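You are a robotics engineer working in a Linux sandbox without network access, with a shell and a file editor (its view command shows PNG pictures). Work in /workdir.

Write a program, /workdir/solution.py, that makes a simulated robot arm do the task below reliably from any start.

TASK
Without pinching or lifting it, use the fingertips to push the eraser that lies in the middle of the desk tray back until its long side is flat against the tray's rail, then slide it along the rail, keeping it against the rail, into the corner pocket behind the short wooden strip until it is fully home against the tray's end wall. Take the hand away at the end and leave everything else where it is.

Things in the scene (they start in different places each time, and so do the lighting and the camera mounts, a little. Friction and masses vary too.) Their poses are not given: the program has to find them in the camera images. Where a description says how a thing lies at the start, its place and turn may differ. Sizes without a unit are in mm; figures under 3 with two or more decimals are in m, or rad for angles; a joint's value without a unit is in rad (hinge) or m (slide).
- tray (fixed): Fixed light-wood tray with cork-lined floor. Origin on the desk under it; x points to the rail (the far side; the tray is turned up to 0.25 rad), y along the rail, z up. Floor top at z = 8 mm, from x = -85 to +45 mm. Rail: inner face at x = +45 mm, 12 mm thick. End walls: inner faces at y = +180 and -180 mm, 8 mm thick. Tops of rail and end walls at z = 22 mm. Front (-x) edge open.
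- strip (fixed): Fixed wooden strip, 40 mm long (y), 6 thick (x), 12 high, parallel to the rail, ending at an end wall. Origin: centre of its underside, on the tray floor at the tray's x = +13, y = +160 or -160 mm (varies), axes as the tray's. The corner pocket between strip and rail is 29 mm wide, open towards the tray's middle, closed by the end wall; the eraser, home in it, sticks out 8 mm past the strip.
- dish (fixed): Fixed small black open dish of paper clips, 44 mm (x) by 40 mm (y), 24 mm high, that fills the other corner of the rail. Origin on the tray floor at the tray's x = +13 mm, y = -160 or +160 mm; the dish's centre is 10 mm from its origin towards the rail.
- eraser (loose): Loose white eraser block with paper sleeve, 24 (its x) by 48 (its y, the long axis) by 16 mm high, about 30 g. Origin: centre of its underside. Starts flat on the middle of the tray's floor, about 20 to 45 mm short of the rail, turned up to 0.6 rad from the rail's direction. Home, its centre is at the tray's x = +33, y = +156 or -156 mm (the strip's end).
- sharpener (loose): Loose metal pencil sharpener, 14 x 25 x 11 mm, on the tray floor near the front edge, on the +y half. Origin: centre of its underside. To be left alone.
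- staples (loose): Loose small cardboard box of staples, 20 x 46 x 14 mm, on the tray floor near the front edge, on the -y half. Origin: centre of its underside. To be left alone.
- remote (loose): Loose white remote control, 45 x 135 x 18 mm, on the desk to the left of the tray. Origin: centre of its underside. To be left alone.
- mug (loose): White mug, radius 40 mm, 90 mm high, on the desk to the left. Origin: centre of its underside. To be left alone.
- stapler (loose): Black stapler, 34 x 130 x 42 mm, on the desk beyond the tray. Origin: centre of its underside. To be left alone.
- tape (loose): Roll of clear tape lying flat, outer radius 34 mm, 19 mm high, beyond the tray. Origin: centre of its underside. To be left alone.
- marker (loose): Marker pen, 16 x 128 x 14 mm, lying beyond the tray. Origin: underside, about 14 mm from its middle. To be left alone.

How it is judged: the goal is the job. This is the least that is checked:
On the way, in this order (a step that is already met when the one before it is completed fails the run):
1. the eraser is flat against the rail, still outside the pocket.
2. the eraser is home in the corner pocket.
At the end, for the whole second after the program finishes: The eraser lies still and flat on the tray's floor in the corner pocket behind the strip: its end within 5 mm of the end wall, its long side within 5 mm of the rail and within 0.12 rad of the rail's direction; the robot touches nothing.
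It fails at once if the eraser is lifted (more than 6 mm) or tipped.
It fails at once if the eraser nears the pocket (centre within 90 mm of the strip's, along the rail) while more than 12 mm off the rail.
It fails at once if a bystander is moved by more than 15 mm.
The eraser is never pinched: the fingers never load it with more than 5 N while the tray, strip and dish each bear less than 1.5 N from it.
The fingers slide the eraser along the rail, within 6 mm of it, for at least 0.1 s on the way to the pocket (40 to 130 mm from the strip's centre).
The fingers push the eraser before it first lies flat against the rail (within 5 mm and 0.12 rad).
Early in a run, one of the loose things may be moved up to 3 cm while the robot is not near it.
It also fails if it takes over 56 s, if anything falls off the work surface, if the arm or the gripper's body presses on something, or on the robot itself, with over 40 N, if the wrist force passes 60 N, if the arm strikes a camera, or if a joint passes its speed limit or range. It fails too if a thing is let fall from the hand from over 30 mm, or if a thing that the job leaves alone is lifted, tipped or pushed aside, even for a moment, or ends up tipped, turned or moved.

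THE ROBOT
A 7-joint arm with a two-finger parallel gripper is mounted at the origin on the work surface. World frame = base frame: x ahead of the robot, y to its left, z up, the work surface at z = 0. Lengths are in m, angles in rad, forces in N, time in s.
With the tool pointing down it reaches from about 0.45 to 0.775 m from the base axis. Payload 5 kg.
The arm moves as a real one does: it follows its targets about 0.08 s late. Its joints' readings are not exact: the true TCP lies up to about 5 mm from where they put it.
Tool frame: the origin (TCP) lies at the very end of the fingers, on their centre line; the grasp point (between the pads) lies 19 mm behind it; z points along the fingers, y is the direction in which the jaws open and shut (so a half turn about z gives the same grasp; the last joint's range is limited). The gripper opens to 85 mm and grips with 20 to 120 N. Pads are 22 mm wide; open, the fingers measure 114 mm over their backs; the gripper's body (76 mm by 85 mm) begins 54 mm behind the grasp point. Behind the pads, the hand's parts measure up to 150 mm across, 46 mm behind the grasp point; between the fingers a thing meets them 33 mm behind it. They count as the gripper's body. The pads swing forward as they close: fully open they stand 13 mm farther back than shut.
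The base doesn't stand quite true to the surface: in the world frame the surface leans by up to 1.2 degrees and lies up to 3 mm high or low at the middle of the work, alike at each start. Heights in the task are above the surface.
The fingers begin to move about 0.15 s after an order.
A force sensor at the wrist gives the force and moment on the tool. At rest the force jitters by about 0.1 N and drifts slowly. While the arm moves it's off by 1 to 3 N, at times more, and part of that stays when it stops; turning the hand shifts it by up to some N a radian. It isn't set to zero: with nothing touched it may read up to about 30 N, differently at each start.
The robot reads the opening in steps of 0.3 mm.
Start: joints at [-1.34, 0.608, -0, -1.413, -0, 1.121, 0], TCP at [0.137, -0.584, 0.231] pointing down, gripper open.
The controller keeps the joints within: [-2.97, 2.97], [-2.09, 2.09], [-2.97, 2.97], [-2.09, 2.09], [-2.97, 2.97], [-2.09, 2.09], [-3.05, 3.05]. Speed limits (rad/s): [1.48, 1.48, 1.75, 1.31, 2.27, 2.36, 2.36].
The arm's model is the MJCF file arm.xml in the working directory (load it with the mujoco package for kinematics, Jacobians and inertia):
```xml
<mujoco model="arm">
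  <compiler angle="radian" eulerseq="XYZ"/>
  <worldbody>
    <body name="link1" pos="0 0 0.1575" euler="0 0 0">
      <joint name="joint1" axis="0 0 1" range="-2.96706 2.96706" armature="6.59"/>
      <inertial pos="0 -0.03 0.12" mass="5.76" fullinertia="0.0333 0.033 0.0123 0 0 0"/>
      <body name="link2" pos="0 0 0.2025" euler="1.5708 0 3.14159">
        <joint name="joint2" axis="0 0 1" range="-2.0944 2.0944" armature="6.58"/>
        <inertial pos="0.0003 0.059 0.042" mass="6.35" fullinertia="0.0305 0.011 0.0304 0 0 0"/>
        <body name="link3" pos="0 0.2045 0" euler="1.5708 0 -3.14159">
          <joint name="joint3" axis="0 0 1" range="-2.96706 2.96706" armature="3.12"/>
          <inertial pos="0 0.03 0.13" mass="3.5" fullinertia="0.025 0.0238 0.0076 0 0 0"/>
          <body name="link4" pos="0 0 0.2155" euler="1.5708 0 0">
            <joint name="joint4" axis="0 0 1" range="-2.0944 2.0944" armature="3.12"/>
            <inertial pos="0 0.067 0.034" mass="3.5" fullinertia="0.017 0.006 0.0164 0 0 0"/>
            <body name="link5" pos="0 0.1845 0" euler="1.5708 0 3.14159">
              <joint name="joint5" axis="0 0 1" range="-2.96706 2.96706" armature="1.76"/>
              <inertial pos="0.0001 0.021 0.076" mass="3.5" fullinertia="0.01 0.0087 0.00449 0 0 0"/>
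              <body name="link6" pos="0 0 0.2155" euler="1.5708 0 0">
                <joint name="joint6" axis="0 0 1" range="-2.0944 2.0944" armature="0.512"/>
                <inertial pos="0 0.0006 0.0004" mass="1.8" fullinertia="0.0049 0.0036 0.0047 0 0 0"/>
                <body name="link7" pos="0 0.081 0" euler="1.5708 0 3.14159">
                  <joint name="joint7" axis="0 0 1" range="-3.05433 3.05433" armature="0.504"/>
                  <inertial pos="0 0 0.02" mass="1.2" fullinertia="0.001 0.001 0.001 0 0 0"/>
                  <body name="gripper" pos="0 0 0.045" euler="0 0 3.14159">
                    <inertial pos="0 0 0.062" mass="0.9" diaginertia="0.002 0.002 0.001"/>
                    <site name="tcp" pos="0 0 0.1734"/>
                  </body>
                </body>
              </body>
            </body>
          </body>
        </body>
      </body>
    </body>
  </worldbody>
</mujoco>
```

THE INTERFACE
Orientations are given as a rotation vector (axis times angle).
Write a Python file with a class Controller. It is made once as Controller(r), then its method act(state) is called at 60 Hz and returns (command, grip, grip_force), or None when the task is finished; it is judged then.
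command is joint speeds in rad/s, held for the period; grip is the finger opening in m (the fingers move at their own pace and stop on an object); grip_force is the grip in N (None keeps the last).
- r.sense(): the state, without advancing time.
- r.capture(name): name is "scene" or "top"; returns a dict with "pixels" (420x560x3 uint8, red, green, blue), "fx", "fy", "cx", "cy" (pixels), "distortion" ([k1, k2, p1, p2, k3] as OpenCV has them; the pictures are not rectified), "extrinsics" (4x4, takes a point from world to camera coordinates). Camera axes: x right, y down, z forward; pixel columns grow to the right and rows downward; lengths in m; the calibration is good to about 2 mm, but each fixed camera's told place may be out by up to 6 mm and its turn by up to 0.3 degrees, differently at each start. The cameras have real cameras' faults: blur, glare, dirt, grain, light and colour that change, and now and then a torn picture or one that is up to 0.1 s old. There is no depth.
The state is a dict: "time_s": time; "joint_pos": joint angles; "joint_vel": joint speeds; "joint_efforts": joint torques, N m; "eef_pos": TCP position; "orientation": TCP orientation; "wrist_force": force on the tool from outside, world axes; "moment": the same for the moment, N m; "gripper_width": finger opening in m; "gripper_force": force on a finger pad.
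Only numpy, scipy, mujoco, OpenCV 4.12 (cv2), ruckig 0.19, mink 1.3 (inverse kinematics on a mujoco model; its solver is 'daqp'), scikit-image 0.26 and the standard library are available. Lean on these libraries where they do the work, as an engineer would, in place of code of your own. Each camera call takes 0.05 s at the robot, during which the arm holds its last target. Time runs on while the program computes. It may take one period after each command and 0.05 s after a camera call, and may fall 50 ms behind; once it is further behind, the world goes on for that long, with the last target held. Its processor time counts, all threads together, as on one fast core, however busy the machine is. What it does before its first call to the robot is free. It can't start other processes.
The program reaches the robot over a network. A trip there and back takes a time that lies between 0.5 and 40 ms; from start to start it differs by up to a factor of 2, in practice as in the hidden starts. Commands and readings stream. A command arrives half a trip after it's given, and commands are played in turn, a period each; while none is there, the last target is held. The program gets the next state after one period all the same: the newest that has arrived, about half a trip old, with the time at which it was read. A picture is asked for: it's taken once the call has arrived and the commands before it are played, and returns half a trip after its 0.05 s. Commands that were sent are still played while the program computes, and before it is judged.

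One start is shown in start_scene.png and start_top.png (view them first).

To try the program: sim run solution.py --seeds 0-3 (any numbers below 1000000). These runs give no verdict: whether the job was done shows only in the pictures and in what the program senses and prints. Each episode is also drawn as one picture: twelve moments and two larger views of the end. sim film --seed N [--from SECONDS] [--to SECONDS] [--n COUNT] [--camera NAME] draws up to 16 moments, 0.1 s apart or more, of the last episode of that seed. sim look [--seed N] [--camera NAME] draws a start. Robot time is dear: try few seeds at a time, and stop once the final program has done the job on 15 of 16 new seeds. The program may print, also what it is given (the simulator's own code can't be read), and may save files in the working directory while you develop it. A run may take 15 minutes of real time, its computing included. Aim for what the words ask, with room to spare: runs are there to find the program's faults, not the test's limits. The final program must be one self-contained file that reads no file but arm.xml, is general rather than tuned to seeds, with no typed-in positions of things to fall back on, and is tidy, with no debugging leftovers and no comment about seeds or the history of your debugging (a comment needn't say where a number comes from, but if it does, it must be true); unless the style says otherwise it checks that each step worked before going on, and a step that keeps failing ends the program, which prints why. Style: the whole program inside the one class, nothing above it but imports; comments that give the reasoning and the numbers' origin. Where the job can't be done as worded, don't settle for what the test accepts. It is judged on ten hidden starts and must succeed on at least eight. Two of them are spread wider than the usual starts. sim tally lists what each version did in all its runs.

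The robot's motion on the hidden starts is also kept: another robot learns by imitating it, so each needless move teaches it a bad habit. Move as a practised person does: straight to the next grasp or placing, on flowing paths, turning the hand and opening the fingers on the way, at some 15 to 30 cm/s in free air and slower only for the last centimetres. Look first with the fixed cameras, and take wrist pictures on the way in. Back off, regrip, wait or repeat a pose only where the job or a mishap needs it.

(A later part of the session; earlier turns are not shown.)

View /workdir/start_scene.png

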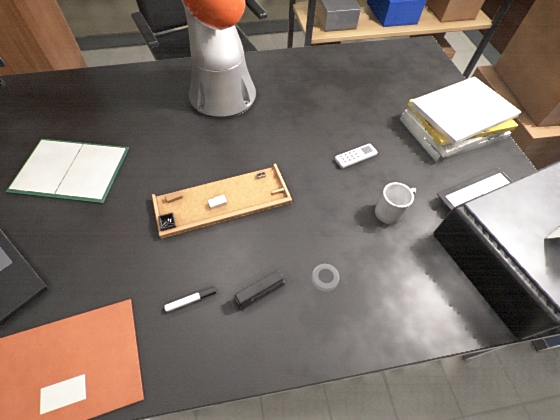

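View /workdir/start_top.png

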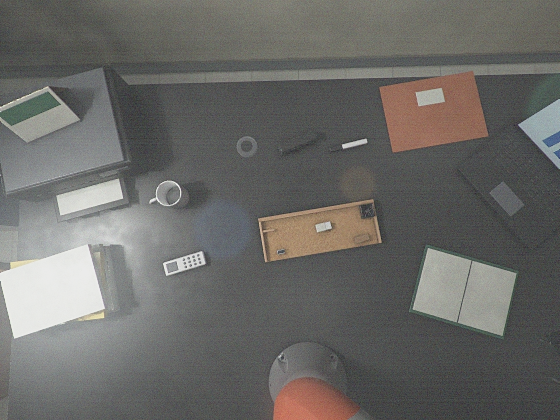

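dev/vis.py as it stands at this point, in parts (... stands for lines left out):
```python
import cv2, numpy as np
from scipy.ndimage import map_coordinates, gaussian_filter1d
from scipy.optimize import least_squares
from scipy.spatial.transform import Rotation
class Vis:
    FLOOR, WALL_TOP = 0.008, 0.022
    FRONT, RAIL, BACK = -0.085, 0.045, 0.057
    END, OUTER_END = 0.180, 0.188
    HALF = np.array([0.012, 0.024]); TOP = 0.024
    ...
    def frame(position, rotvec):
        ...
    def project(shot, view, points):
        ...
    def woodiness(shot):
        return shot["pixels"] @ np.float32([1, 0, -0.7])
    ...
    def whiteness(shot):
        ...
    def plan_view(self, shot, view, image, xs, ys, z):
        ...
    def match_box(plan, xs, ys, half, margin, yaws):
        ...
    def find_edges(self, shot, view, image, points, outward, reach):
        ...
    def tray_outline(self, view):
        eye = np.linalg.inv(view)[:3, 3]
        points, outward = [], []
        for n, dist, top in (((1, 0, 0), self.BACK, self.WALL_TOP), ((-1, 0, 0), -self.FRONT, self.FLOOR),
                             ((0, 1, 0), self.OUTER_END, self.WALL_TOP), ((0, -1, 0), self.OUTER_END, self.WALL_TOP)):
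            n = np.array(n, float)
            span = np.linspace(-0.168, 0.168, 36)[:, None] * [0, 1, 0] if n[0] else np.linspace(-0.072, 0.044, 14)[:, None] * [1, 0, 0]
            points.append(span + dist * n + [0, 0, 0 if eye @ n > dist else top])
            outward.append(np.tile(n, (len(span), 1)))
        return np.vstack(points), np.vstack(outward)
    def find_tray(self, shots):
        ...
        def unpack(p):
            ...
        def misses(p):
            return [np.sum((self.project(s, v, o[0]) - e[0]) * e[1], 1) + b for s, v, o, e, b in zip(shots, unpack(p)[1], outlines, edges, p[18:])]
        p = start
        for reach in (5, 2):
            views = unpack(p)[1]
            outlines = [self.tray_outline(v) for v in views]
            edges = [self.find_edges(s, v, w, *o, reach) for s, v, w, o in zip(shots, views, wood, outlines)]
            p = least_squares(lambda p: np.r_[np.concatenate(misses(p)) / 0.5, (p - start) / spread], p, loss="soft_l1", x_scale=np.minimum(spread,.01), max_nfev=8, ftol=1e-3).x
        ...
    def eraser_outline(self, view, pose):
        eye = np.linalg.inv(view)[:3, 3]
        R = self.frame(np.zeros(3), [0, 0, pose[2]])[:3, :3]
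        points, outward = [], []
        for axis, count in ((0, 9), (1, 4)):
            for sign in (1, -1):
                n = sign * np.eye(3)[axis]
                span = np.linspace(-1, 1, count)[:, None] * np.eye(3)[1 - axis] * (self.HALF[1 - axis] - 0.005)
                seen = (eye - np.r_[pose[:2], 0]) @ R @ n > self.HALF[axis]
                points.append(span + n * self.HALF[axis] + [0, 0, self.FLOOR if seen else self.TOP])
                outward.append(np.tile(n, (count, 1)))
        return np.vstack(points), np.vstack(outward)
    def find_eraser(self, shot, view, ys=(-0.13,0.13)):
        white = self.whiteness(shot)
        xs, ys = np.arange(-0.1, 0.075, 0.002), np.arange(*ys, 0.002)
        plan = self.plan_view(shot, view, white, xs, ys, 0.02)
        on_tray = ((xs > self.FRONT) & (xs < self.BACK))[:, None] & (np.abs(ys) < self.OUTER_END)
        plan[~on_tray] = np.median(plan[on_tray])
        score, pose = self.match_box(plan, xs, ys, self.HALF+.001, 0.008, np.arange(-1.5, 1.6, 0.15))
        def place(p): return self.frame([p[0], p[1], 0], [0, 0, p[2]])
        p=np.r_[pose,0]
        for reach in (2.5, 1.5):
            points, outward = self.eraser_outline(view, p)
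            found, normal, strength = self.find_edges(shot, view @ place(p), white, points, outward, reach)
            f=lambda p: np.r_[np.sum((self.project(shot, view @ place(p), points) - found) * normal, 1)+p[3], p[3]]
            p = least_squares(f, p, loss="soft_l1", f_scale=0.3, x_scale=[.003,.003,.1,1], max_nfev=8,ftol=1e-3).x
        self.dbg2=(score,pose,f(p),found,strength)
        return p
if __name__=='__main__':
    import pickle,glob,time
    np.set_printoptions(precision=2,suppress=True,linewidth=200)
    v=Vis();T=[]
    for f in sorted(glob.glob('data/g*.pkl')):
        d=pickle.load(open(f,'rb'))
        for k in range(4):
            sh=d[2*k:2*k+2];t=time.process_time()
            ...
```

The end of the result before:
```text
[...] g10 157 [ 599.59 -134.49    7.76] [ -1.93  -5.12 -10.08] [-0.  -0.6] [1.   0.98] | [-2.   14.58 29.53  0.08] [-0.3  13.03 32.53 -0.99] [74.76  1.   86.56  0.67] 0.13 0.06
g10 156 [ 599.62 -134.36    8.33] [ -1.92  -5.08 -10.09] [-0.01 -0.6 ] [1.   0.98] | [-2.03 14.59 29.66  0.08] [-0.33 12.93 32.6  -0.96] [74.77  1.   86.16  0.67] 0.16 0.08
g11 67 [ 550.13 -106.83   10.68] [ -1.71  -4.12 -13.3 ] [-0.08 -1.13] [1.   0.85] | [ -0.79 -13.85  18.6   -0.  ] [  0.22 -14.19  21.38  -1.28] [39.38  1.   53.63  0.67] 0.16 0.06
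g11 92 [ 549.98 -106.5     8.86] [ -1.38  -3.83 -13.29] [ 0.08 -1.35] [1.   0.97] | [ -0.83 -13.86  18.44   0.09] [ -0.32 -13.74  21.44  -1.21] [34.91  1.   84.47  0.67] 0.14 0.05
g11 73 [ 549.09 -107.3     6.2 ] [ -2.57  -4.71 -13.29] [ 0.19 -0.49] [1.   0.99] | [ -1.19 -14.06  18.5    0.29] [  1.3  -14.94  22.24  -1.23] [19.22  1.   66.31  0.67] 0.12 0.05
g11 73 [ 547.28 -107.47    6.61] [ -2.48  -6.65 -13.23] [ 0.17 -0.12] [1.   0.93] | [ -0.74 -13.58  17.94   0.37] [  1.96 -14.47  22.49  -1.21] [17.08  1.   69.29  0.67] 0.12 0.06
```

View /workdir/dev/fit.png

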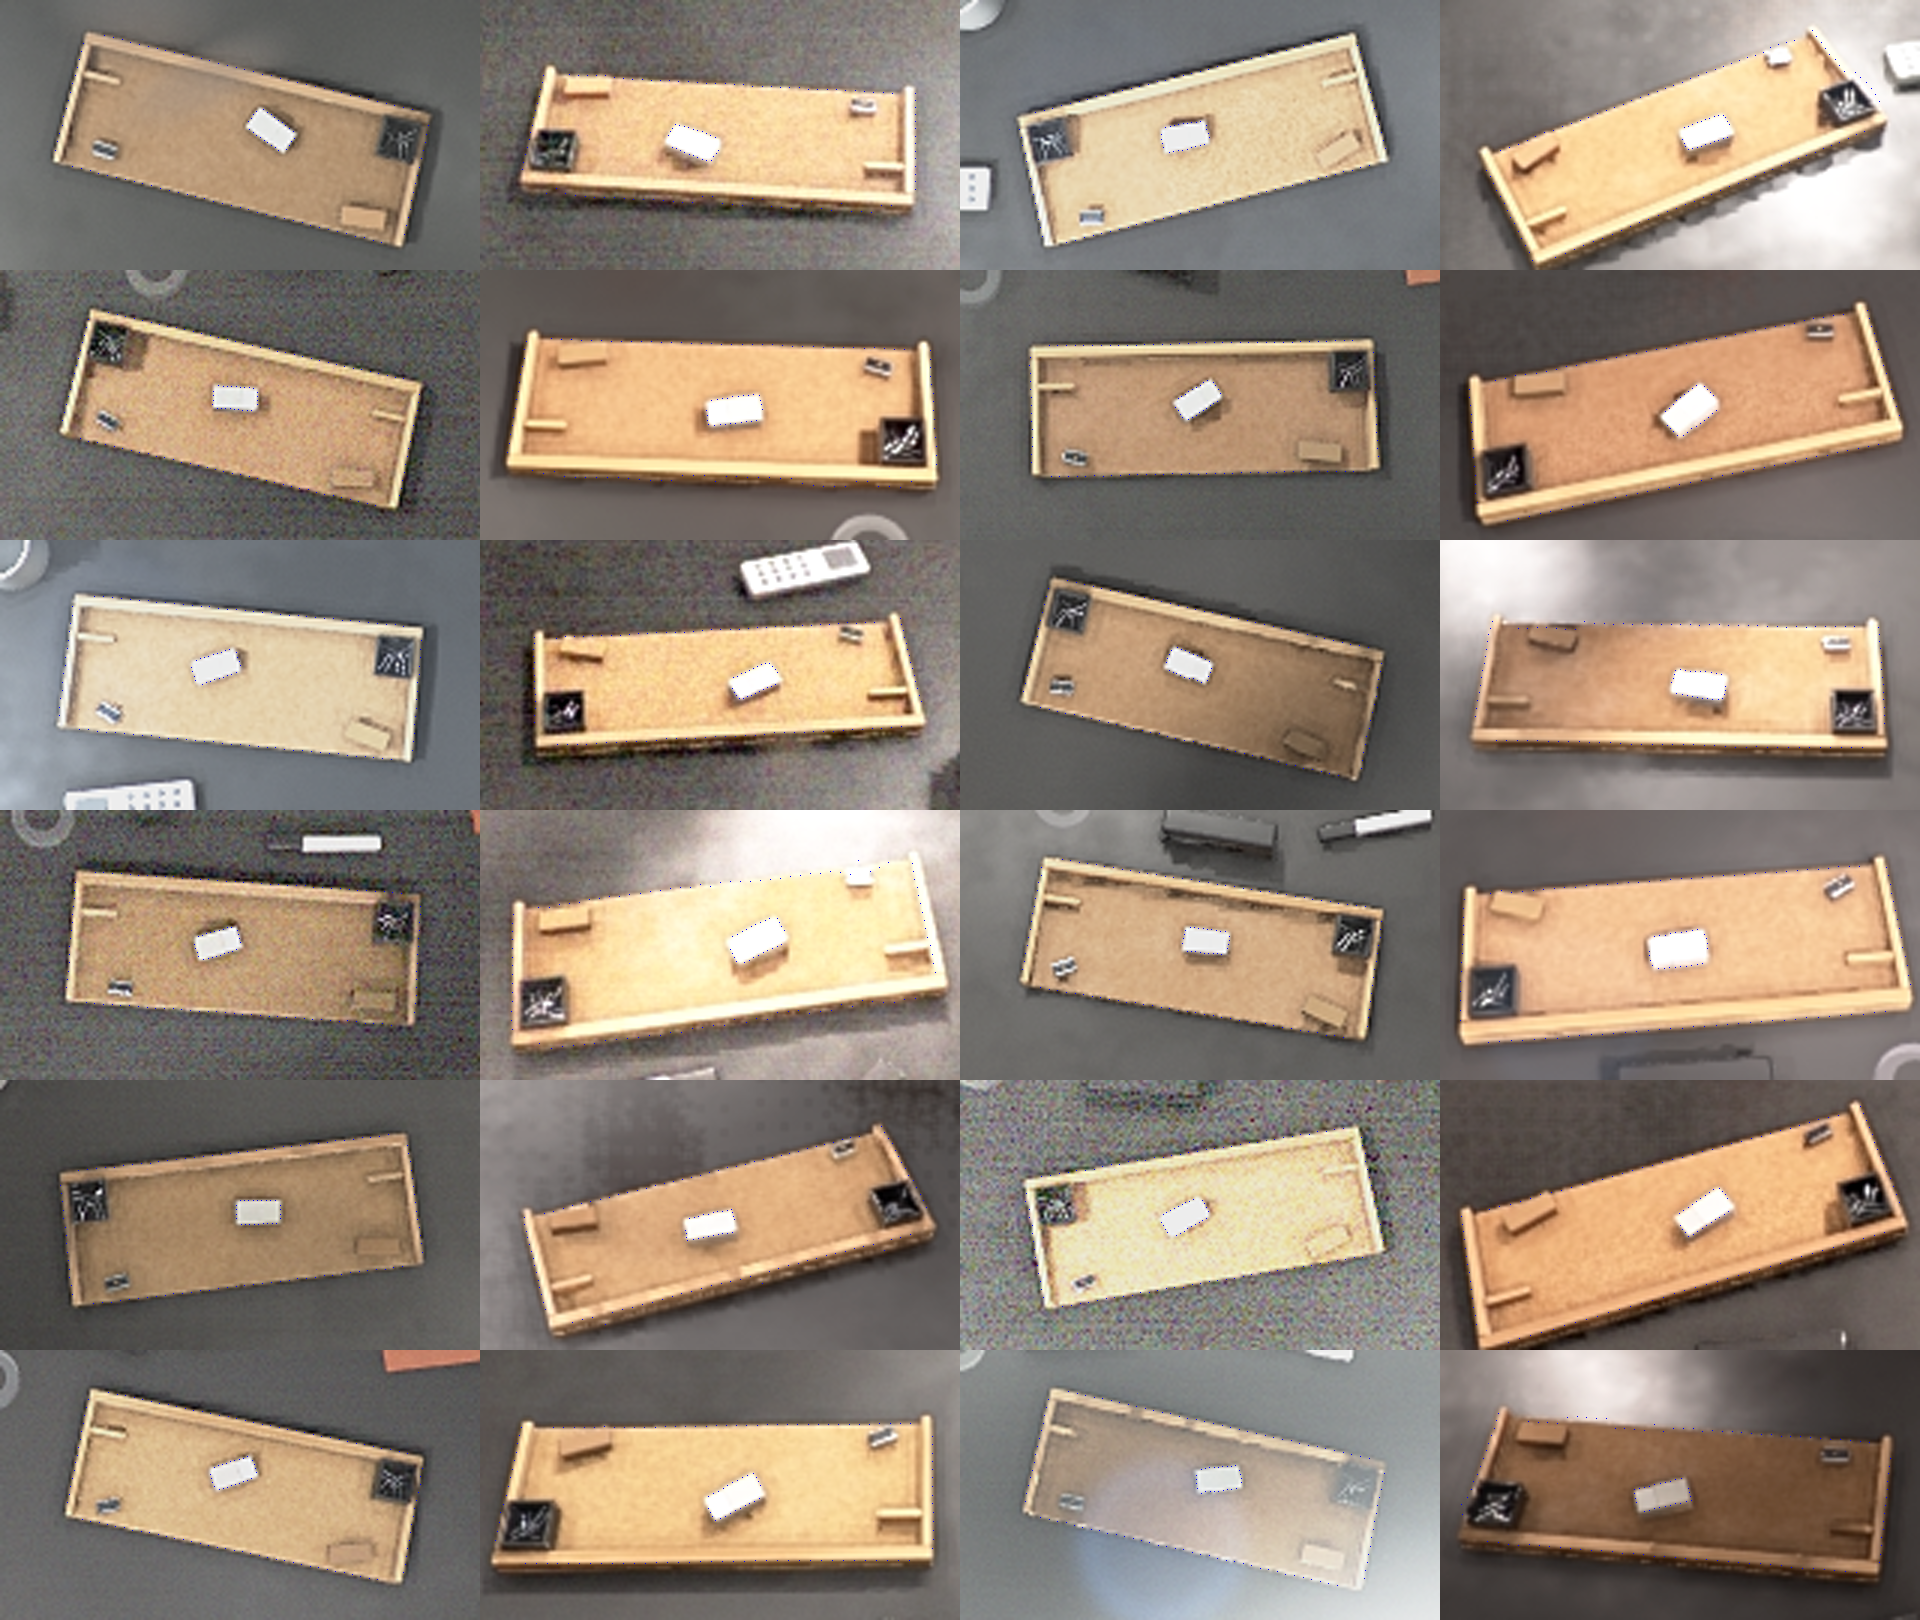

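```bash
cd /workdir; python3 - <<'E'
s=open('dev/vis.py').read()
s=s.replace("""            points.append(span + dist * n + [0, 0, 0 if eye @ n > dist else top])
""","""            if (eye @ n - dist) / eye[2] * top > 0.002: continue
            points.append(span + dist * n + [0, 0, top])
""")
s=s.replace("""np.r_[np.concatenate(misses(p)) / 0.5, (p - start) / spread], p, loss="soft_l1",""","""np.r_[np.arcsinh(np.concatenate(misses(p)) / 0.3)*.6, (p - start) / spread], p,""")
s=s.replace(".5,.5]",".15,.15]").replace("[1, 0, -0.7]","[1, 0, -float(os.environ['K'])]").replace("import cv2,","import os,cv2,")
s=s.replace("""                seen = (eye - np.r_[pose[:2], 0]) @ R @ n > self.HALF[axis]
""","""                if ((eye - np.r_[pose[:2], 0]) @ R @ n - self.HALF[axis])/eye[2]*.016>.002: continue
""").replace("self.FLOOR if seen else self.TOP","self.TOP").replace("1)+p[3], p[3]]","1)+p[3], 5*p[3]]").replace("xs, ys, 0.02)","xs, ys, 0.022)")
s=s.replace("for k in range(4):\n            sh","for k in (0,2):\n            sh")
open('dev/vis.py','w').write(s)
E
for K in 0.7 1.0; do K=$K OMP_NUM_THREADS=1 OPENBLAS_NUM_THREADS=1 python3 dev/vis.py; done
```

```text
g00 113 [446.92  44.64   4.97] [ -0.72   0.26 -14.05] [-0.01  0.14] [1. 1.] | [  0.95 -27.74 -21.9    0.15] [ -1.74 -28.61 -19.26  -0.  ] [77.56  0.96 74.67  1.  ] 0.17 0.08
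g00 116 [446.5   44.61   4.58] [ -0.68   0.16 -14.06] [-0.01  0.12] [1. 1.] | [  1.   -27.7  -21.87   0.16] [ -1.27 -28.49 -19.68  -0.  ] [77.63  0.96 81.32  1.  ] 0.17 0.08
g01 131 [448.65 155.02  -2.1 ] [-0.71 -0.34 12.93] [ 0.12 -0.02] [1.   0.78] | [-7.18 17.41 -2.56  0.29] [-7.44 16.04 -0.37  0.  ] [66.61  0.96 77.39  1.  ] 0.17 0.08
g01 139 [448.83 154.49  -2.21] [-0.74 -0.41 12.93] [ 0.13 -0.03] [1.  0.9] | [-7.17 17.38 -2.57  0.29] [-7.3  16.71 -0.66  0.  ] [65.96  0.96 86.85  1.  ] 0.15 0.08
g02 144 [616.97  51.48   2.98] [ -0.39   0.15 -11.74] [ 0.1  -0.01] [1. 1.] | [-5.16 10.19  9.55  0.05] [-6.97  9.97 10.49  0.06] [80.16  1.   92.84  1.  ] 0.17 0.07
g02 140 [617.13  51.44   3.14] [ -0.4    0.15 -11.71] [0.09 0.  ] [1. 1.] | [-5.14 10.29  9.43  0.05] [-6.94  9.95 10.38  0.07] [78.38  1.   91.55  1.  ] 0.16 0.07
g03 137 [591.65 -68.4    3.79] [-0.72 -0.14  2.38] [0.13 0.03] [1. 1.] | [-5.84  5.73 31.33  0.13] [-7.5   5.64 33.23  0.  ] [83.71  0.96 90.14  1.  ] 0.18 0.08
g03 129 [592.68 -68.08   5.12] [-0.71 -0.07  2.4 ] [0.12 0.08] [1. 1.] | [-5.89  5.76 31.35  0.14] [-8.43  5.73 33.41  0.  ] [83.95  0.96 73.05  1.  ] 0.17 0.07
g04 151 [440.37 152.45  -0.3 ] [-0.51  0.05 -6.36] [0.02 0.07] [1. 1.] | [-5.57 28.49 23.79  0.23] [-6.76 29.07 25.39  0.  ] [57.42  0.96 85.97  1.  ] 0.16 0.07
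g04 151 [440.2  152.52  -0.46] [-0.53  0.06 -6.36] [0.02 0.06] [1. 1.] | [-5.58 28.48 23.74  0.23] [-6.89 29.09 25.76  0.  ] [57.66  0.96 85.88  1.  ] 0.15 0.07
g05 118 [534.71  59.6    1.08] [ -0.01   0.03 -12.16] [0.01 0.11] [1.   0.88] | [-5.67 17.69 -8.36  0.17] [-7.72 17.7  -6.48  0.19] [84.93  0.96 83.12  0.94] 0.17 0.07
g05 111 [534.17  59.6    0.49] [ -0.03  -0.05 -12.1 ] [0.01 0.08] [1.   0.88] | [-5.6  17.69 -8.38  0.15] [-7.29 18.   -6.25  0.03] [84.09  0.96 92.14  1.  ] 0.18 0.07
g06 115 [599.39 -42.79  -3.26] [-1.37  0.13 -3.47] [ 0.22 -0.17] [1.   0.91] | [-11.18  29.08  19.56   0.03] [-14.97  34.29  21.68   0.  ] [81.38  1.   67.88  1.  ] 0.14 0.07
g06 137 [605.34 -40.03   4.45] [-0.59 -0.13 -3.34] [0.12 0.08] [1.   0.98] | [-12.22  28.99  19.75   0.2 ] [-13.98  28.86  21.52   0.  ] [82.62  0.96 94.11  1.  ] 0.13 0.08
g07 137 [631.69  31.04   2.54] [-0.97  0.   -7.83] [0.09 0.06] [1. 1.] | [-7.11 -3.21  1.03  0.02] [-9.67 -3.37  5.6   0.11] [78.78  1.   74.75  1.  ] 0.17 0.08
g07 137 [631.71  31.05   2.55] [-0.97 -0.   -7.83] [0.09 0.06] [1. 1.] | [-7.11 -3.21  0.97  0.02] [-9.69 -3.38  5.61  0.11] [78.65  1.   74.23  1.  ] 0.16 0.08
g08 130 [472.47  63.54   0.1 ] [-0.8  -0.43  8.07] [ 0.08 -0.01] [1. 1.] | [ -9.15 -18.31  -5.46   0.06] [ -9.93 -17.69  -3.25   0.02] [66.15  1.   83.66  1.  ] 0.20 0.08
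g08 124 [472.45  63.54   0.09] [-0.8  -0.42  8.07] [ 0.08 -0.01] [1. 1.] | [ -9.14 -18.35  -5.57   0.07] [ -9.93 -17.69  -3.24   0.02] [58.22  1.   83.62  1.  ] 0.20 0.08
g09 135 [584.65 -86.1    4.22] [-0.54 -0.05  7.84] [ 0.18 -0.01] [1. 1.] | [-11.87  20.22  18.87   0.24] [-13.05  20.31  22.06   0.  ] [59.21  0.96 89.92  1.  ] 0.17 0.08
g09 136 [584.67 -86.22   3.92] [-0.5  -0.08  7.85] [ 0.2  -0.01] [1. 1.] | [-11.67  20.02  19.23   0.2 ] [-13.05  20.37  22.16   0.  ] [59.46  0.96 90.02  1.  ] 0.17 0.08
g10 156 [ 600.87 -135.94    4.32] [ -0.76  -0.35 -10.23] [0.09 0.11] [1. 1.] | [-3.28 15.11 29.8   0.13] [-4.36 14.64 31.81  0.05] [74.94  0.96 86.17  1.  ] 0.18 0.08
g10 157 [ 600.7  -136.06    3.98] [ -0.75  -0.36 -10.24] [0.1 0.1] [1. 1.] | [-3.27 15.11 29.71  0.13] [-4.31 14.79 31.7   0.04] [74.83  0.96 86.46  1.  ] 0.16 0.07
g11 67 [ 551.91 -108.59    4.95] [ -0.07  -0.43 -13.17] [0.1  0.08] [1.   0.78] | [ -2.11 -12.68  18.88   0.15] [ -4.73 -12.88  21.3    0.  ] [39.99  0.96 54.16  1.  ] 0.19 0.07
g11 73 [ 549.85 -108.54    3.36] [ -1.02  -0.11 -13.49] [0.22 0.03] [1.   0.88] | [ -2.58 -13.23  18.53   0.39] [ -2.03 -13.42  22.13   0.  ] [19.29  0.96 66.39  1.  ] 0.14 0.07
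g00 95 [438.99  42.52   0.09] [ -0.4    0.31 -14.01] [ 0.07 -0.15] [1.   0.94] | [  0.91 -27.63 -21.91   0.16] [  0.33 -23.51 -19.45  -0.  ] [77.66  0.96 73.35  1.  ] 0.19 0.08
g00 99 [438.89  42.8   -0.21] [ -0.51   0.18 -14.03] [ 0.08 -0.16] [1. 1.] | [  0.97 -27.66 -21.88   0.16] [  0.56 -24.07 -19.78  -0.  ] [77.55  0.96 79.84  1.  ] 0.19 0.08
g01 109 [448.95 149.78  -1.63] [-0.86 -0.26 13.01] [ 0.31 -0.04] [0.91 0.86] | [-7.42 17.81 -2.65  0.28] [-6.78 25.86 -0.38  0.  ] [67.2   0.96 77.73  1.  ] 0.19 0.08
g01 119 [449.34 150.74  -1.44] [-0.86 -0.37 13.02] [ 0.32 -0.04] [0.9  0.82] | [-7.41 17.79 -2.68  0.28] [-7.18 23.63 -0.71  0.  ] [66.52  0.96 87.05  1.  ] 0.18 0.07
g02 121 [618.    51.53   6.28] [ -0.39   0.01 -11.73] [0.15 0.03] [0.99 0.89] | [-5.21 10.    9.58  0.04] [-6.8  10.2  10.43  0.04] [80.15  1.   93.2   1.  ] 0.18 0.08
g02 117 [618.21  51.51   6.65] [ -0.43   0.03 -11.66] [0.11 0.05] [1.   0.89] | [-5.16 10.07  9.43  0.04] [-6.66 10.19 10.3   0.05] [78.38  1.   92.1   1.  ] 0.21 0.08
g03 114 [593.07 -67.85   6.4 ] [-0.68 -0.18  2.4 ] [0.16 0.08] [1. 1.] | [-5.95  5.65 31.33  0.13] [-7.6   5.37 33.22  0.  ] [83.67  0.96 90.43  1.  ] 0.19 0.08
g03 104 [586.31 -71.66  -0.22] [-0.63 -0.05  2.4 ] [ 0.25 -0.16] [1.   0.92] | [-5.86  5.75 31.34  0.14] [-6.12 11.79 33.24  0.  ] [83.93  0.96 70.86  1.  ] 0.16 0.08
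g04 118 [434.78 151.61  -3.18] [-0.37  0.25 -6.34] [ 0.19 -0.15] [0.97 0.94] | [-5.85 28.48 23.81  0.23] [-4.93 33.65 25.16  0.  ] [57.62  0.96 85.57  1.  ] 0.23 0.08
g04 119 [434.79 151.58  -3.3 ] [-0.36  0.23 -6.34] [ 0.19 -0.15] [0.96 0.95] | [-5.84 28.51 23.75  0.22] [-5.22 33.71 25.53  0.  ] [57.83  0.96 85.41  1.  ] 0.18 0.08
g05 106 [535.96  59.64   2.64] [  0.07  -0.05 -12.19] [0.03 0.14] [1.   0.89] | [-5.79 17.57 -8.32  0.17] [-8.27 17.43 -6.46  0.17] [85.02  0.96 83.53  0.94] 0.22 0.08
g05 99 [535.28  59.64   1.91] [ -0.    -0.1  -12.13] [0.03 0.12] [1.   0.97] | [-5.7  17.58 -8.34  0.14] [-7.72 17.74 -6.25  0.03] [84.13  0.96 92.17  1.  ] 0.16 0.07
g06 95 [600.   -42.88  -1.79] [-1.57  0.24 -3.57] [ 0.24 -0.16] [1.   0.78] | [-11.37  28.82  19.63   0.03] [-15.58  34.68  21.79   0.  ] [81.66  1.   67.67  1.  ] 0.16 0.09
g06 117 [599.8  -42.3   -0.76] [-0.63 -0.08 -3.43] [ 0.21 -0.15] [1.   0.95] | [-12.39  28.9   19.86   0.21] [-12.85  33.68  21.57   0.  ] [82.78  0.96 93.7   1.  ] 0.16 0.07
g07 115 [632.71  30.98   5.06] [-0.89  0.01 -7.84] [0.14 0.11] [0.99 1.  ] | [-7.05 -3.14  1.07  0.02] [-9.71 -3.41  5.54  0.08] [78.57  1.   75.16  1.  ] 0.16 0.07
g07 115 [632.74  30.99   5.07] [-0.89  0.   -7.84] [0.14 0.11] [0.98 1.  ] | [-7.05 -3.14  1.01  0.02] [-9.72 -3.41  5.55  0.08] [78.46  1.   74.65  1.  ] 0.18 0.08
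g08 109 [473.93  63.06   1.5 ] [-0.66 -0.45  8.07] [0.1  0.04] [1.   0.98] | [ -9.1  -18.18  -5.46   0.06] [-10.17 -17.13  -3.37   0.01] [66.05  1.   83.05  1.  ] 0.17 0.07
g08 105 [473.9   63.04   1.48] [-0.65 -0.44  8.06] [0.1  0.04] [1.   0.98] | [ -9.08 -18.2   -5.57   0.06] [-10.15 -17.11  -3.37   0.01] [58.08  1.   83.08  1.  ] 0.18 0.07
g09 109 [585.21 -85.59   6.1 ] [-0.37 -0.1   7.85] [0.36 0.02] [0.81 1.  ] | [-11.72  19.48  18.85   0.24] [-12.75  20.22  22.     0.  ] [59.38  0.96 90.45  1.  ] 0.20 0.07
g09 110 [585.29 -85.95   5.98] [-0.38 -0.1   7.87] [0.39 0.02] [0.78 1.  ] | [-11.6   19.93  19.2    0.2 ] [-12.78  20.24  22.1    0.  ] [59.47  0.96 90.54  1.  ] 0.15 0.08
g10 127 [ 601.67 -135.31    6.41] [ -0.8   -0.27 -10.22] [0.11 0.14] [1. 1.] | [-3.37 15.04 29.84  0.12] [-4.31 14.6  31.78  0.04] [74.81  0.96 86.25  1.  ] 0.17 0.08
g10 128 [ 601.4  -135.5     5.84] [ -0.78  -0.29 -10.23] [0.12 0.13] [1.   0.98] | [-3.35 15.05 29.72  0.12] [-4.3  14.76 31.66  0.03] [74.72  0.96 86.53  1.  ] 0.17 0.08
g11 69 [ 551.38 -108.44    5.1 ] [ -0.6   -0.16 -13.28] [0.1  0.07] [1.   0.94] | [ -2.36 -12.79  18.88   0.15] [ -3.65 -13.25  21.71  -0.  ] [39.86  0.96 54.66  1.  ] 0.19 0.08
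g11 73 [ 551.63 -107.93    6.28] [ -0.6   -0.33 -13.34] [0.28 0.06] [0.93 0.98] | [ -3.15 -13.39  18.49   0.37] [ -3.46 -13.05  21.76  -0.  ] [19.4   0.96 66.24  1.  ] 0.16 0.07
```

```bash
cd /workdir; cat > solution.py <<'E'
from collections import deque

import cv2
import mink
import mujoco
import numpy as np
from scipy.ndimage import gaussian_filter1d, map_coordinates
from scipy.optimize import least_squares


class Controller:
    """Pushes the eraser against the tray's rail, then along the rail into the pocket.

    The cameras place things on the tray to a millimetre or two, but the tray
    itself only to about a centimetre as the hand finds it (camera mounts and
    joint readings are both off). So each stroke ends on a touch: the floor
    gives the height, the rail the line to slide on, the end wall the finish.

    Hand poses are (x, y, z, yaw) and eraser poses (x, y, yaw), in the tray's
    frame. The job is one generator that yields a hand pose each period.
    """

    DT = 1 / 60

    # Tray, eraser and gripper, from the task's description (m).
    FLOOR, WALL_TOP = 0.008, 0.022
    FRONT, RAIL, BACK = -0.085, 0.045, 0.057
    END, OUTER_END = 0.180, 0.188
    DISH = np.array([0.023, 0.160])
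    HALF = np.array([0.012, 0.024])
    ERASER_TOP = FLOOR + 0.016
    ON_RAIL, HOME = RAIL - HALF[0], END - HALF[1]
    PAD_HALF = 0.011
    SPEED_LIMITS = np.array([1.48, 1.48, 1.75, 1.31, 2.27, 2.36, 2.36])

    FINGER = 0.008     # thickness of a fingertip
    SPREAD = 0.016     # opening that puts two fingertips well inside the 48 mm side
    DOUBT = 0.010      # allowance for the cameras' and the joints' errors together
    SKIM = 0.004       # fingertips above the floor: low on the eraser, so it can't tip
    HOVER = 0.036      # fingertips above the floor when clear of the 24 mm dish
    STEER = 0.05       # turn of the hand (rad) that keeps the eraser's nose on the rail

    # Speeds (m/s). The arm stops about 0.1 s late, so 1.2 mm past a touch at CREEP.
    TRAVEL, NEAR, PUSH, CREEP = 0.30, 0.10, 0.04, 0.012
    ACCELERATION = 0.6
    # Forces (N): the sensor is off by up to 3 N in motion.
    TOUCH, BUMP = 4.0, 12.0
    TRIES = 3

    class Failure(Exception):
        """A step that cannot be completed; the message says why."""

    def __init__(self, r):
        self.r = r
        model = mujoco.MjModel.from_xml_path("arm.xml")
        self.arm = mink.Configuration(model)
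        # Position outranks orientation: where a near tray folds the elbow to its
        # limit, the hand leans a little and the fingertips stay on their path.
        self.reach = mink.FrameTask("tcp", "site", position_cost=1.0, orientation_cost=0.05)
        self.posture = mink.PostureTask(model, cost=[0, 0, 0.02, 0, 0, 0, 0])
        self.limits = [
            mink.ConfigurationLimit(model, gain=0.1, min_distance_from_limits=0.02),
            mink.VelocityLimit(model, {f"joint{i + 1}": 0.8 * v for i, v in enumerate(self.SPEED_LIMITS)}),
        ]
        self.state = r.sense()
        self.arm.update(self.state["joint_pos"])
        self.posture.set_target_from_configuration(self.arm)
        self.forces = deque(maxlen=30)
        self.grip = self.SPREAD
        self.job = self.work()

    def act(self, state):
        self.state = state
        self.forces.append(np.array(state["wrist_force"]))
        pose = next(self.job, None)
        if pose is None:
            return None
        self.target = pose
        down = mink.SO3.from_z_radians(self.tray_yaw + pose[3]) @ mink.SO3.from_x_radians(np.pi)
        place = self.tray[:3] @ np.r_[pose[:3], 1]
        self.reach.set_target(mink.SE3.from_rotation_and_translation(down, place))
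        speeds = mink.solve_ik(self.arm, [self.reach, self.posture], self.DT, "daqp", 1e-8, limits=self.limits)
        self.arm.integrate_inplace(speeds, self.DT)
        return speeds, self.grip, 20.0

    # ---------------------------------------------------------------- the job

    def work(self):
        try:
            eraser = self.survey()
        except self.Failure as why:
            print(f"Not started: {why}.")
            return
        self.target = self.hand()
        self.floor = self.rail_touch = None
        try:
            yield from self.fly(self.push_start(eraser))
            eraser = self.look()
            for _ in range(self.TRIES):
                eraser = yield from self.push_to_rail(eraser)
                if self.on_rail(eraser):
                    break
            else:
                raise self.Failure("the eraser will not lie flat against the rail")
            for _ in range(self.TRIES):
                yield from self.slide_home(eraser)
                yield from self.withdraw()
                eraser = self.look()
                if self.at_home(eraser):
                    print("The eraser is home.")
                    return
            raise self.Failure("the eraser will not go home")
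        except self.Failure as why:
            print(f"Gave up: {why}.")
            yield from self.withdraw()

    def on_rail(self, eraser):
        return abs(eraser[0] - self.ON_RAIL) < 0.004 and abs(eraser[2]) < 0.11

    def at_home(self, eraser):
        return self.on_rail(eraser) and abs(self.side * eraser[1] - self.HOME) < 0.004

    def push_start(self, eraser):
        back = self.HALF[0] + self.PAD_HALF + self.DOUBT
        x, y, yaw = eraser
        return np.array([x - back * np.cos(yaw), y - back * np.sin(yaw), self.FLOOR + self.HOVER, yaw])

    def fly(self, goal):
        """Swing about the base to a hover pose, coming down on it from above."""
        ends = np.array([self.target, goal])
        world = ends[:, :3] @ self.tray[:3, :3].T + self.tray[:3, 3]
        u = np.linspace(0, 1, 400)
        across = 1 - (1 - u) ** 2
        radius = np.interp(across, [0, 1], np.hypot(world[:, 0], world[:, 1]))
        bearing = np.interp(across, [0, 1], np.arctan2(world[:, 1], world[:, 0]))
        height = np.interp(u ** 2, [0, 1], world[:, 2])
        path = np.c_[radius * np.cos(bearing), radius * np.sin(bearing), height]
        path = np.c_[(path - self.tray[:3, 3]) @ self.tray[:3, :3], np.interp(across, [0, 1], ends[:, 3])]
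        if (yield from self.follow(path, self.TRAVEL)):
            raise self.Failure("the hand met something on its way to the tray")

    def land(self, above):
        """Come down at a hover pose until the fingertips feel the floor."""
        low = np.r_[above[:2], self.FLOOR - self.DOUBT - 0.002, above[3]]
        path = self.rounded([self.target, above - [0, 0, 0.008, 0], low], 0.006)
        speed = np.where(path[:, 2] < self.FLOOR + self.DOUBT, self.CREEP, self.NEAR)
        if not (yield from self.follow(path, speed, feel=(0, 0, -1))):
            raise self.Failure("the fingertips did not find the tray's floor")
        # A leaning hand touches with a corner of its pads, below the TCP.
        lean = abs(cv2.Rodrigues(np.array(self.state["orientation"]))[0][2, 0])
        self.floor = self.hand()[2] - self.PAD_HALF * lean

    def push_to_rail(self, eraser):
        start = self.push_start(eraser)
        yield from self.land(start)
        start[2] = z = self.floor + self.SKIM
        x, y, yaw = eraser
        behind = self.HALF[0] + self.PAD_HALF
        turn = np.clip(self.ON_RAIL - x - 0.008, 0.004, 0.025)
        heading = np.linspace(yaw, 0, 40)
        normal = np.c_[np.cos(heading), np.sin(heading)]
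        centre = [x, y] + np.cumsum(normal, 0) * turn / len(heading)
        arc = np.c_[centre - behind * normal, np.full(len(heading), z), heading]
        expected = self.ON_RAIL - behind
        end = [expected + self.DOUBT + 0.006, arc[-1, 1], z, 0]
        path = self.rounded([self.target, start, *arc, end], 0.003)
        speed = np.where(path[:, 0] > expected - self.DOUBT, self.CREEP, self.PUSH)
        if not (yield from self.follow(path, speed, feel=(1, 0, 0))):
            raise self.Failure("the push did not meet the rail")
        self.rail_touch = self.hand()[0]
        yield from self.follow(self.rounded([self.target, self.target - [0.005, 0, 0, 0]]), self.NEAR)
        return self.look()

    def slide_home(self, eraser):
        s, z = self.side, self.floor + self.SKIM
        self.grip = 0.0
        behind = self.HALF[1] + self.FINGER
        rear = eraser[1] - s * (behind + self.DOUBT + 0.004)
        lane = self.rail_touch + 2 * self.HALF[0] - 0.006
        yaw = -s * self.STEER
        expected = self.HOME - behind
        path = self.rounded([self.target, [self.target[0], rear, z, yaw], [lane, rear, z, yaw],
                             [lane + 0.002, s * (expected + self.DOUBT + 0.006), z, yaw]], 0.010)
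        left = expected - s * path[:, 1]
        speed = np.select([left < self.DOUBT, left < 0.05], [self.CREEP, self.PUSH], self.NEAR)
        if not (yield from self.follow(path, speed, feel=(0, s, 0))):
            raise self.Failure("the slide did not meet the end wall")

    def withdraw(self):
        """Off the eraser first, so as not to drag it up, then up and out of the camera's way."""
        off = self.target + [-0.002, -self.side * 0.012, 0, 0]
        path = self.rounded([self.target, off, off + [-0.002, 0, 0.04, 0], off + [-0.05, -self.side * 0.02, 0.11, 0]], 0.02)
        yield from self.follow(path, 0.2, guarded=False)

    # ---------------------------------------------------------------- motion

    def hand(self):
        """The hand's pose as the joints report it."""
        R = cv2.Rodrigues(np.array(self.state["orientation"]))[0]
        place = (self.state["eef_pos"] - self.tray[:3, 3]) @ self.tray[:3, :3]
        return np.r_[place, np.arctan2(R[1, 0], R[0, 0]) - self.tray_yaw]

    @staticmethod
    def lengths(path):
        """Distance along a path, a radian of turn counting as 30 mm."""
        steps = np.linalg.norm(np.diff(path, axis=0) * [1, 1, 1, 0.03], axis=1)
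        return np.r_[0, np.cumsum(steps + 1e-9)]

    @staticmethod
    def resample(at, knots, path):
        return np.column_stack([np.interp(at, knots, column) for column in path.T])

    def rounded(self, waypoints, radius=0.0):
        """A dense path through the waypoints, each corner cut by a parabola."""
        w = np.array(waypoints, float)
        legs = np.diff(self.lengths(w))
        u = np.linspace(0, 1, 24)[:, None]
        parts = [w[:1]]
        for i in range(1, len(w) - 1):
            before = w[i] + (w[i - 1] - w[i]) * min(0.5, radius / legs[i - 1])
            after = w[i] + (w[i + 1] - w[i]) * min(0.5, radius / legs[i])
            parts.append((1 - u) ** 2 * before + 2 * u * (1 - u) * w[i] + u ** 2 * after)
        path = np.vstack(parts + [w[-1:]])
        s = self.lengths(path)
        return self.resample(np.linspace(0, s[-1], int(s[-1] / 0.0005) + 8), s, path)

    def timed(self, path, speed):
        """Poses a period apart, and their speeds, within the speed and acceleration limits."""
        s = self.lengths(path)
        bend = np.linalg.norm(np.gradient(np.gradient(path[:, :3], s, axis=0), s, axis=0), axis=1)
        square = np.minimum(np.square(speed), self.ACCELERATION / (bend + 1e-6))
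        square[[0, -1]] = 0
        gain = 2 * self.ACCELERATION * s
        square = np.minimum(np.minimum.accumulate(square - gain) + gain,
                            np.minimum.accumulate((square + gain)[::-1])[::-1] - gain)
        v = np.sqrt(np.maximum(square, 0))
        t = np.r_[0, np.cumsum(2 * np.diff(s) / (v[1:] + v[:-1]))]
        ticks = np.arange(-2 * self.DT, t[-1] + 4 * self.DT, self.DT)
        poses = gaussian_filter1d(self.resample(ticks, t, path), 1.5, axis=0, mode="nearest")
        return poses, np.interp(ticks, t, v)

    def follow(self, path, speed, feel=None, guarded=True):
        """Move along a path; stop and return True on meeting something."""
        rest = np.mean(list(self.forces)[-3:], axis=0)
        creeping = 0
        for pose, v in zip(*self.timed(path, speed)):
            recent = np.array(self.forces)
            now = recent[-2:].mean(0)
            creeping = creeping + 1 if v < 1.1 * self.CREEP else 0
            met = guarded and np.linalg.norm(now - rest) > self.BUMP
            if feel is not None:
                met |= (recent[:15].mean(0) - now) @ self.tray[:3, :3] @ feel > self.TOUCH
            if met:
                touch = self.hand()
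                felt = self.state
                for step in np.linspace(self.target, touch, 3)[1:]:
                    yield step
                self.state = felt
                return True
            yield pose
        return False

    # ---------------------------------------------------------------- vision

    def survey(self):
        """Find the tray, the pocket's side and the eraser before the arm hides anything."""
        for _ in range(2 * self.TRIES):
            shots = [self.r.capture(name) for name in ("top", "scene")]
            fit = self.find_tray(shots)
            if fit is None:
                continue
            self.tray, views = fit
            self.tray_yaw = np.arctan2(self.tray[1, 0], self.tray[0, 0])
            self.views = dict(zip(("top", "scene"), views))
            self.side = self.find_pocket(shots, views)
            eraser = self.find_eraser(shots[0], views[0])
            if eraser is not None:
                return eraser
        raise self.Failure("the tray and the eraser were not found in the pictures")

    def look(self):
        for name in ("scene", "scene", "top", "scene"):
            eraser = self.find_eraser(self.r.capture(name), self.views[name])
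            if eraser is not None:
                return eraser
        raise self.Failure("the eraser cannot be seen")

    @staticmethod
    def frame(position, rotvec):
        T = np.eye(4)
        T[:3, :3] = cv2.Rodrigues(np.array(rotvec, float))[0]
        T[:3, 3] = position
        return T

    @staticmethod
    def project(shot, view, points):
        """Pixels of points, in an array of any shape, that `view` takes to the camera's frame."""
        p = points @ view[:3, :3].T + view[:3, 3]
        x, y = p[..., 0] / p[..., 2], p[..., 1] / p[..., 2]
        k1, k2, p1, p2, k3 = shot["distortion"]
        r2 = x * x + y * y
        k = 1 + r2 * (k1 + r2 * (k2 + r2 * k3))
        u = x * k + 2 * p1 * x * y + p2 * (r2 + 2 * x * x)
        v = y * k + 2 * p2 * x * y + p1 * (r2 + 2 * y * y)
        return np.stack([shot["fx"] * u + shot["cx"], shot["fy"] * v + shot["cy"]], -1)

    @staticmethod
    def woodiness(shot):
        """Red over blue: the tray stands out from the desk, be that dark or glaring."""
        return cv2.transform(np.float32(shot["pixels"]), np.array([[1, 0, -0.7]]))

    @staticmethod
    def whiteness(shot):
        """Blue over red: the eraser stands out from the cork, the wood and the black fingers."""
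        return cv2.transform(np.float32(shot["pixels"]), np.array([[-0.5, 0, 1]]))

    def plan_view(self, shot, view, image, xs, ys, z):
        """The image as it falls on a level grid at height z."""
        grid = np.stack(np.broadcast_arrays(xs[:, None], ys[None, :], z), -1)
        pixels = np.float32(self.project(shot, view, grid))
        return cv2.remap(image, pixels, None, cv2.INTER_LINEAR, borderMode=cv2.BORDER_REPLICATE)

    @staticmethod
    def match_box(plan, xs, ys, half, margin, yaws):
        """Pose of the rectangle that most outshines the margin around it."""
        step = xs[1] - xs[0]
        c, s = np.abs(np.cos(yaws)), np.abs(np.sin(yaws))
        a, b = half + margin
        nx, ny = int(np.max(a * c + b * s) / step) + 1, int(np.max(a * s + b * c) / step) + 1
        x, y = np.mgrid[-nx:nx + 1, -ny:ny + 1] * step
        matches = []
        for yaw in yaws:
            c, s = np.cos(yaw), np.sin(yaw)
            out = np.maximum(np.abs(c * x + s * y) - half[0], np.abs(c * y - s * x) - half[1])
            inside, ring = out < 0, (out >= 0) & (out < margin)
            kernel = np.float32(inside / inside.sum() - ring / ring.sum())
            _, score, _, (j, i) = cv2.minMaxLoc(cv2.matchTemplate(plan, kernel, cv2.TM_CCORR))
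            matches.append((score, xs[i + nx], ys[j + ny], yaw))
        return np.array(max(matches)[1:])

    @staticmethod
    def outline(view, low, high, tops, foot, spacing):
        """Points on a box's upper edges, with their outward directions.

        A side face that shows more than 2 mm wide is left out: lit, it looks like
        the top, and shaded, like the ground, so its edge cannot be trusted.
        """
        eye = np.linalg.inv(view)[:3, 3]
        points, outward = [], []
        for (axis, sign), top in zip(((0, 1), (0, -1), (1, 1), (1, -1)), tops):
            face = (high if sign > 0 else low)[axis]
            if sign * (eye[axis] - face) / eye[2] * (top - foot) > 0.002:
                continue
            count = int((high - low)[1 - axis] / spacing)
            for t in np.linspace(low[1 - axis] + 1.2 * spacing, high[1 - axis] - 1.2 * spacing, count - 1):
                points.append([face, t, top] if axis == 0 else [t, face, top])
                outward.append(sign * np.eye(3)[axis])
        return np.array(points), np.array(outward)

    def find_edges(self, shot, view, image, points, outward, reach):
        """Where the image falls most steeply within `reach` pixels of each point, and the normals."""
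        uv = self.project(shot, view, points)
        along = self.project(shot, view, points + 1e-3 * np.cross([0, 0, 1], outward)) - uv
        along /= np.linalg.norm(along, axis=1, keepdims=True)
        normal = np.c_[-along[:, 1], along[:, 0]]
        steps = np.arange(-reach - 2, reach + 2.01, 0.25)
        at = (uv[:, None, None] + steps[:, None, None] * normal[:, None, None]
              + np.array([[-1], [0], [1]]) * along[:, None, None])
        profile = map_coordinates(image, [at[..., 1], at[..., 0]], order=1, mode="nearest").mean(2)
        slope = gaussian_filter1d(profile, 2.5, order=1, axis=1)
        k = 8 + slope[:, 8:-8].argmin(1)
        a, b, c = (slope[np.arange(len(k)), k + d] for d in (-1, 0, 1))
        shift = steps[k] + 0.25 * np.clip(0.5 * (a - c) / np.maximum(a - 2 * b + c, 1e-6), -1, 1)
        return uv + shift[:, None] * normal, normal

    def find_tray(self, shots):
        """The tray's frame in the world and as each camera sees it, or None.

        The fit takes in both cameras' mounting errors, so they average out in the
        tray's place and drop out of all that is later measured on the tray.
        """
        low, high = np.array([self.FRONT, -self.OUTER_END]), np.array([self.BACK, self.OUTER_END])
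        tops = (self.WALL_TOP, self.FLOOR, self.WALL_TOP, self.WALL_TOP)
        # Everywhere ahead of the base that the arm could work on a tray.
        xs, ys = np.arange(0.2, 0.95, 0.005), np.arange(-0.6, 0.6, 0.005)
        wood = [self.woodiness(s) for s in shots]
        plan = sum(self.plan_view(s, s["extrinsics"], w, xs, ys, 0.012) for s, w in zip(shots, wood))
        x, y, yaw = self.match_box(plan, xs, ys, (high - low) / 2, 0.02, np.arange(-0.48, 0.49, 0.04))
        middle = (self.FRONT + self.BACK) / 2
        # Unknowns: the tray's place, lean and turn; each camera's shift and turn; how far
        # glow moves edges in each picture (pixels). Spreads follow the stated tolerances.
        first = np.r_[x - middle * np.cos(yaw), y - middle * np.sin(yaw), 0, 0, 0, yaw, np.zeros(14)]
        spread = np.r_[1, 1, 0.004, 0.012, 0.012, 1, ([0.003] * 3 + [0.0025] * 3) * 2, 0.15, 0.15]

        def unpack(p):
            tray = self.frame(p[:3], [p[3], p[4], 0]) @ self.frame([0, 0, 0], [0, 0, p[5]])
            errors = p[6:18].reshape(2, 6)
            return tray, [self.frame(e[:3], e[3:]) @ s["extrinsics"] @ tray for s, e in zip(shots, errors)]

        def misses(p):
            return [np.sum((self.project(s, view, points) - found) * normal, 1) + glow
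                    for s, view, (points, _), (found, normal), glow
                    in zip(shots, unpack(p)[1], outlines, edges, p[18:])]

        def cost(p):
            # arcsinh tames stray edge points without loosening the priors.
            return np.r_[0.6 * np.arcsinh(np.concatenate(misses(p)) / 0.3), (p - first) / spread]

        p = first
        for reach in (5, 2):
            views = unpack(p)[1]
            outlines = [self.outline(view, low, high, tops, 0, 0.01) for view in views]
            edges = [self.find_edges(s, view, w, *o, reach) for s, view, w, o in zip(shots, views, wood, outlines)]
            p = least_squares(cost, p, x_scale=np.minimum(spread, 0.01), max_nfev=8, ftol=1e-3).x
        if min(np.mean(np.abs(m) < 0.7) for m in misses(p)) < 0.65:
            return None
        return unpack(p)

    def find_pocket(self, shots, views):
        """+1 or -1: the pocket is at the end that does not hold the black dish."""
        span = np.linspace(-0.014, 0.014, 8)

        def corner(side):
            return sum(self.plan_view(s, view, self.woodiness(s), self.DISH[0] + span,
                                      side * self.DISH[1] + span, self.WALL_TOP).mean()
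                       for s, view in zip(shots, views))

        return max((1, -1), key=corner)

    def find_eraser(self, shot, view):
        """The eraser's pose from one picture, or None if no clean outline fits."""
        white = self.whiteness(shot)
        xs, ys = np.arange(-0.1, 0.08, 0.002), np.arange(-0.21, 0.21, 0.002)
        plan = self.plan_view(shot, view, white, xs, ys, self.ERASER_TOP - 0.002)
        on_tray = ((xs > self.FRONT) & (xs < self.BACK))[:, None] & (np.abs(ys) < self.OUTER_END)
        plan[~on_tray] = np.median(plan[on_tray])
        pose = self.match_box(plan, xs, ys, self.HALF + 0.001, 0.008, np.arange(-1.4, 1.5, 0.2))

        def placed(p):
            return view @ self.frame([p[0], p[1], 0], [0, 0, p[2]])

        def misses(p):
            return np.sum((self.project(shot, placed(p), points) - found) * normal, 1)

        for reach in (2.5, 1.5):
            points, outward = self.outline(placed(pose), -self.HALF, self.HALF, [self.ERASER_TOP] * 4, self.FLOOR, 0.004)
            found, normal = self.find_edges(shot, placed(pose), white, points, outward, reach)
            pose = least_squares(misses, pose, loss="soft_l1", f_scale=0.3, x_scale=[0.003, 0.003, 0.1],
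                                 max_nfev=8, ftol=1e-3).x
        return pose if np.mean(np.abs(misses(pose)) < 0.6) > 0.7 else None
E
cat > dev/wrap_tail.py <<'E'

import pickle, os, time
_Base = Controller
class _R:
    def __init__(s, r): s.r=r; s.shots=[]
    def sense(s): return s.r.sense()
    def capture(s, n):
        c=s.r.capture(n); s.shots.append(dict(c,name=n)); return c
class Controller(_Base):
    def __init__(s, r):
        s.log=[]; s.ev=[]; np.set_printoptions(precision=1,suppress=True,linewidth=160)
        super().__init__(_R(r))
    def find_eraser(s, shot, view):
        e=super().find_eraser(shot, view); s.r.shots[-1 if shot['pixels'] is s.r.shots[-1]['pixels'] else -2].update(view=view,e=e)
        print('%.2f eraser'%s.state['time_s'], None if e is None else e*[1e3,1e3,57.3]); return e
    def follow(s,*a,**k):
        t=s.state['time_s']; m=yield from super().follow(*a,**k)
        s.ev.append((t,s.state['time_s'],m))
        if m: print('%.2f touch'%s.state['time_s'], s.hand()*[1e3,1e3,1e3,57.3])
        return m
    def act(s, st):
        o=super().act(st)
        if hasattr(s,'target'):
            s.log.append(np.r_[st['time_s'],s.target,s.hand(),np.array(st['wrist_force'])@s.tray[:3,:3],st['gripper_width'],st['joint_pos'],s.arm.q,st['eef_pos']])
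        if o is None:
            print('tray',s.tray[:3,3]*1e3,round(s.tray_yaw,2),'side',s.side)
            pickle.dump(dict(log=np.array(s.log),shots=s.r.shots,ev=s.ev,tray=s.tray,side=s.side),open('/workdir/runs/r%03d.pkl'%len(os.listdir('/workdir/runs')),'wb'))
        return o
E
mkdir -p runs; cat > dev/go.sh <<'E'
cd /workdir; cat solution.py dev/wrap_tail.py > dev/logged.py; sim run dev/logged.py --seeds $1
E
cat > dev/off.py <<'E'
import sys;sys.path.insert(0,'.')
import pickle,glob,time,numpy as np
from solution import Controller
np.set_printoptions(precision=1,suppress=True,linewidth=200)
class R:
    def __init__(s,d): s.d=d;s.i={'top':0,'scene':1}
    def sense(s): return dict(joint_pos=np.array([-1.34, 0.608, -0, -1.413, -0, 1.121, 0]))
    def capture(s,n): s.i[n]+=2; return s.d[(s.i[n]-2)%8]
for f in sorted(glob.glob('data/g*.pkl')):
    c=Controller(R(pickle.load(open(f,'rb'))));t=time.process_time()
    e=c.survey();t1=time.process_time();e2=c.look()
    print(c.tray[:3,3]*1e3,c.side,e*[1e3,1e3,57.3],e2*[1e3,1e3,57.3],c.r.i,'%.3f %.3f'%(t1-t,time.process_time()-t1))
E
OMP_NUM_THREADS=1 OPENBLAS_NUM_THREADS=1 python3 dev/off.py
```

```text
[446.9  44.6   5. ] 1 [  0.9 -27.8 -21.9] [ -1.5 -28.5 -19.7] {'top': 2, 'scene': 5} 0.238 0.030
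[448.7 150.8  -3.1] -1 [-7.3 17.5 -2.2] [-7.5 24.5 -0.4] {'top': 2, 'scene': 5} 0.230 0.029
[617.   51.5   2.9] -1 [-5.  10.2  9.5] [-7.3  9.9 10.5] {'top': 2, 'scene': 5} 0.231 0.028
[591.6 -68.4   3.8] 1 [-5.6  5.3 31.4] [-7.6  5.7 33.3] {'top': 2, 'scene': 5} 0.252 0.031
[440.4 152.4  -0.3] 1 [-5.6 28.5 23.8] [-7.9 29.3 25.5] {'top': 2, 'scene': 5} 0.193 0.029
[534.6  59.7   1.1] -1 [-5.6 17.6 -8.5] [-8.1 17.7 -5.9] {'top': 2, 'scene': 5} 0.247 0.031
[599.4 -42.8  -3.2] 1 [-12.1  28.8  20.5] [-14.4  34.1  21.8] {'top': 2, 'scene': 5} 0.205 0.029
[631.7  31.    2.5] 1 [-7.  -3.2  1. ] [-10.6  -3.5   6.1] {'top': 2, 'scene': 5} 0.242 0.034
[472.5  63.5   0.1] -1 [ -9.1 -18.3  -5.5] [-10.  -17.7  -3.1] {'top': 2, 'scene': 5} 0.212 0.026
[584.7 -86.1   4.2] -1 [-11.7  19.5  19.2] [-13.1  20.3  22.1] {'top': 2, 'scene': 5} 0.207 0.028
[ 600.9 -136.     4.3] 1 [-3.1 14.7 29.9] [-4.5 14.6 31.8] {'top': 2, 'scene': 5} 0.208 0.029
[ 550.7 -108.7    3.6] 1 [ -1.9 -13.4  19. ] [ -3.6 -13.4  21.6] {'top': 2, 'scene': 5} 0.201 0.030
```

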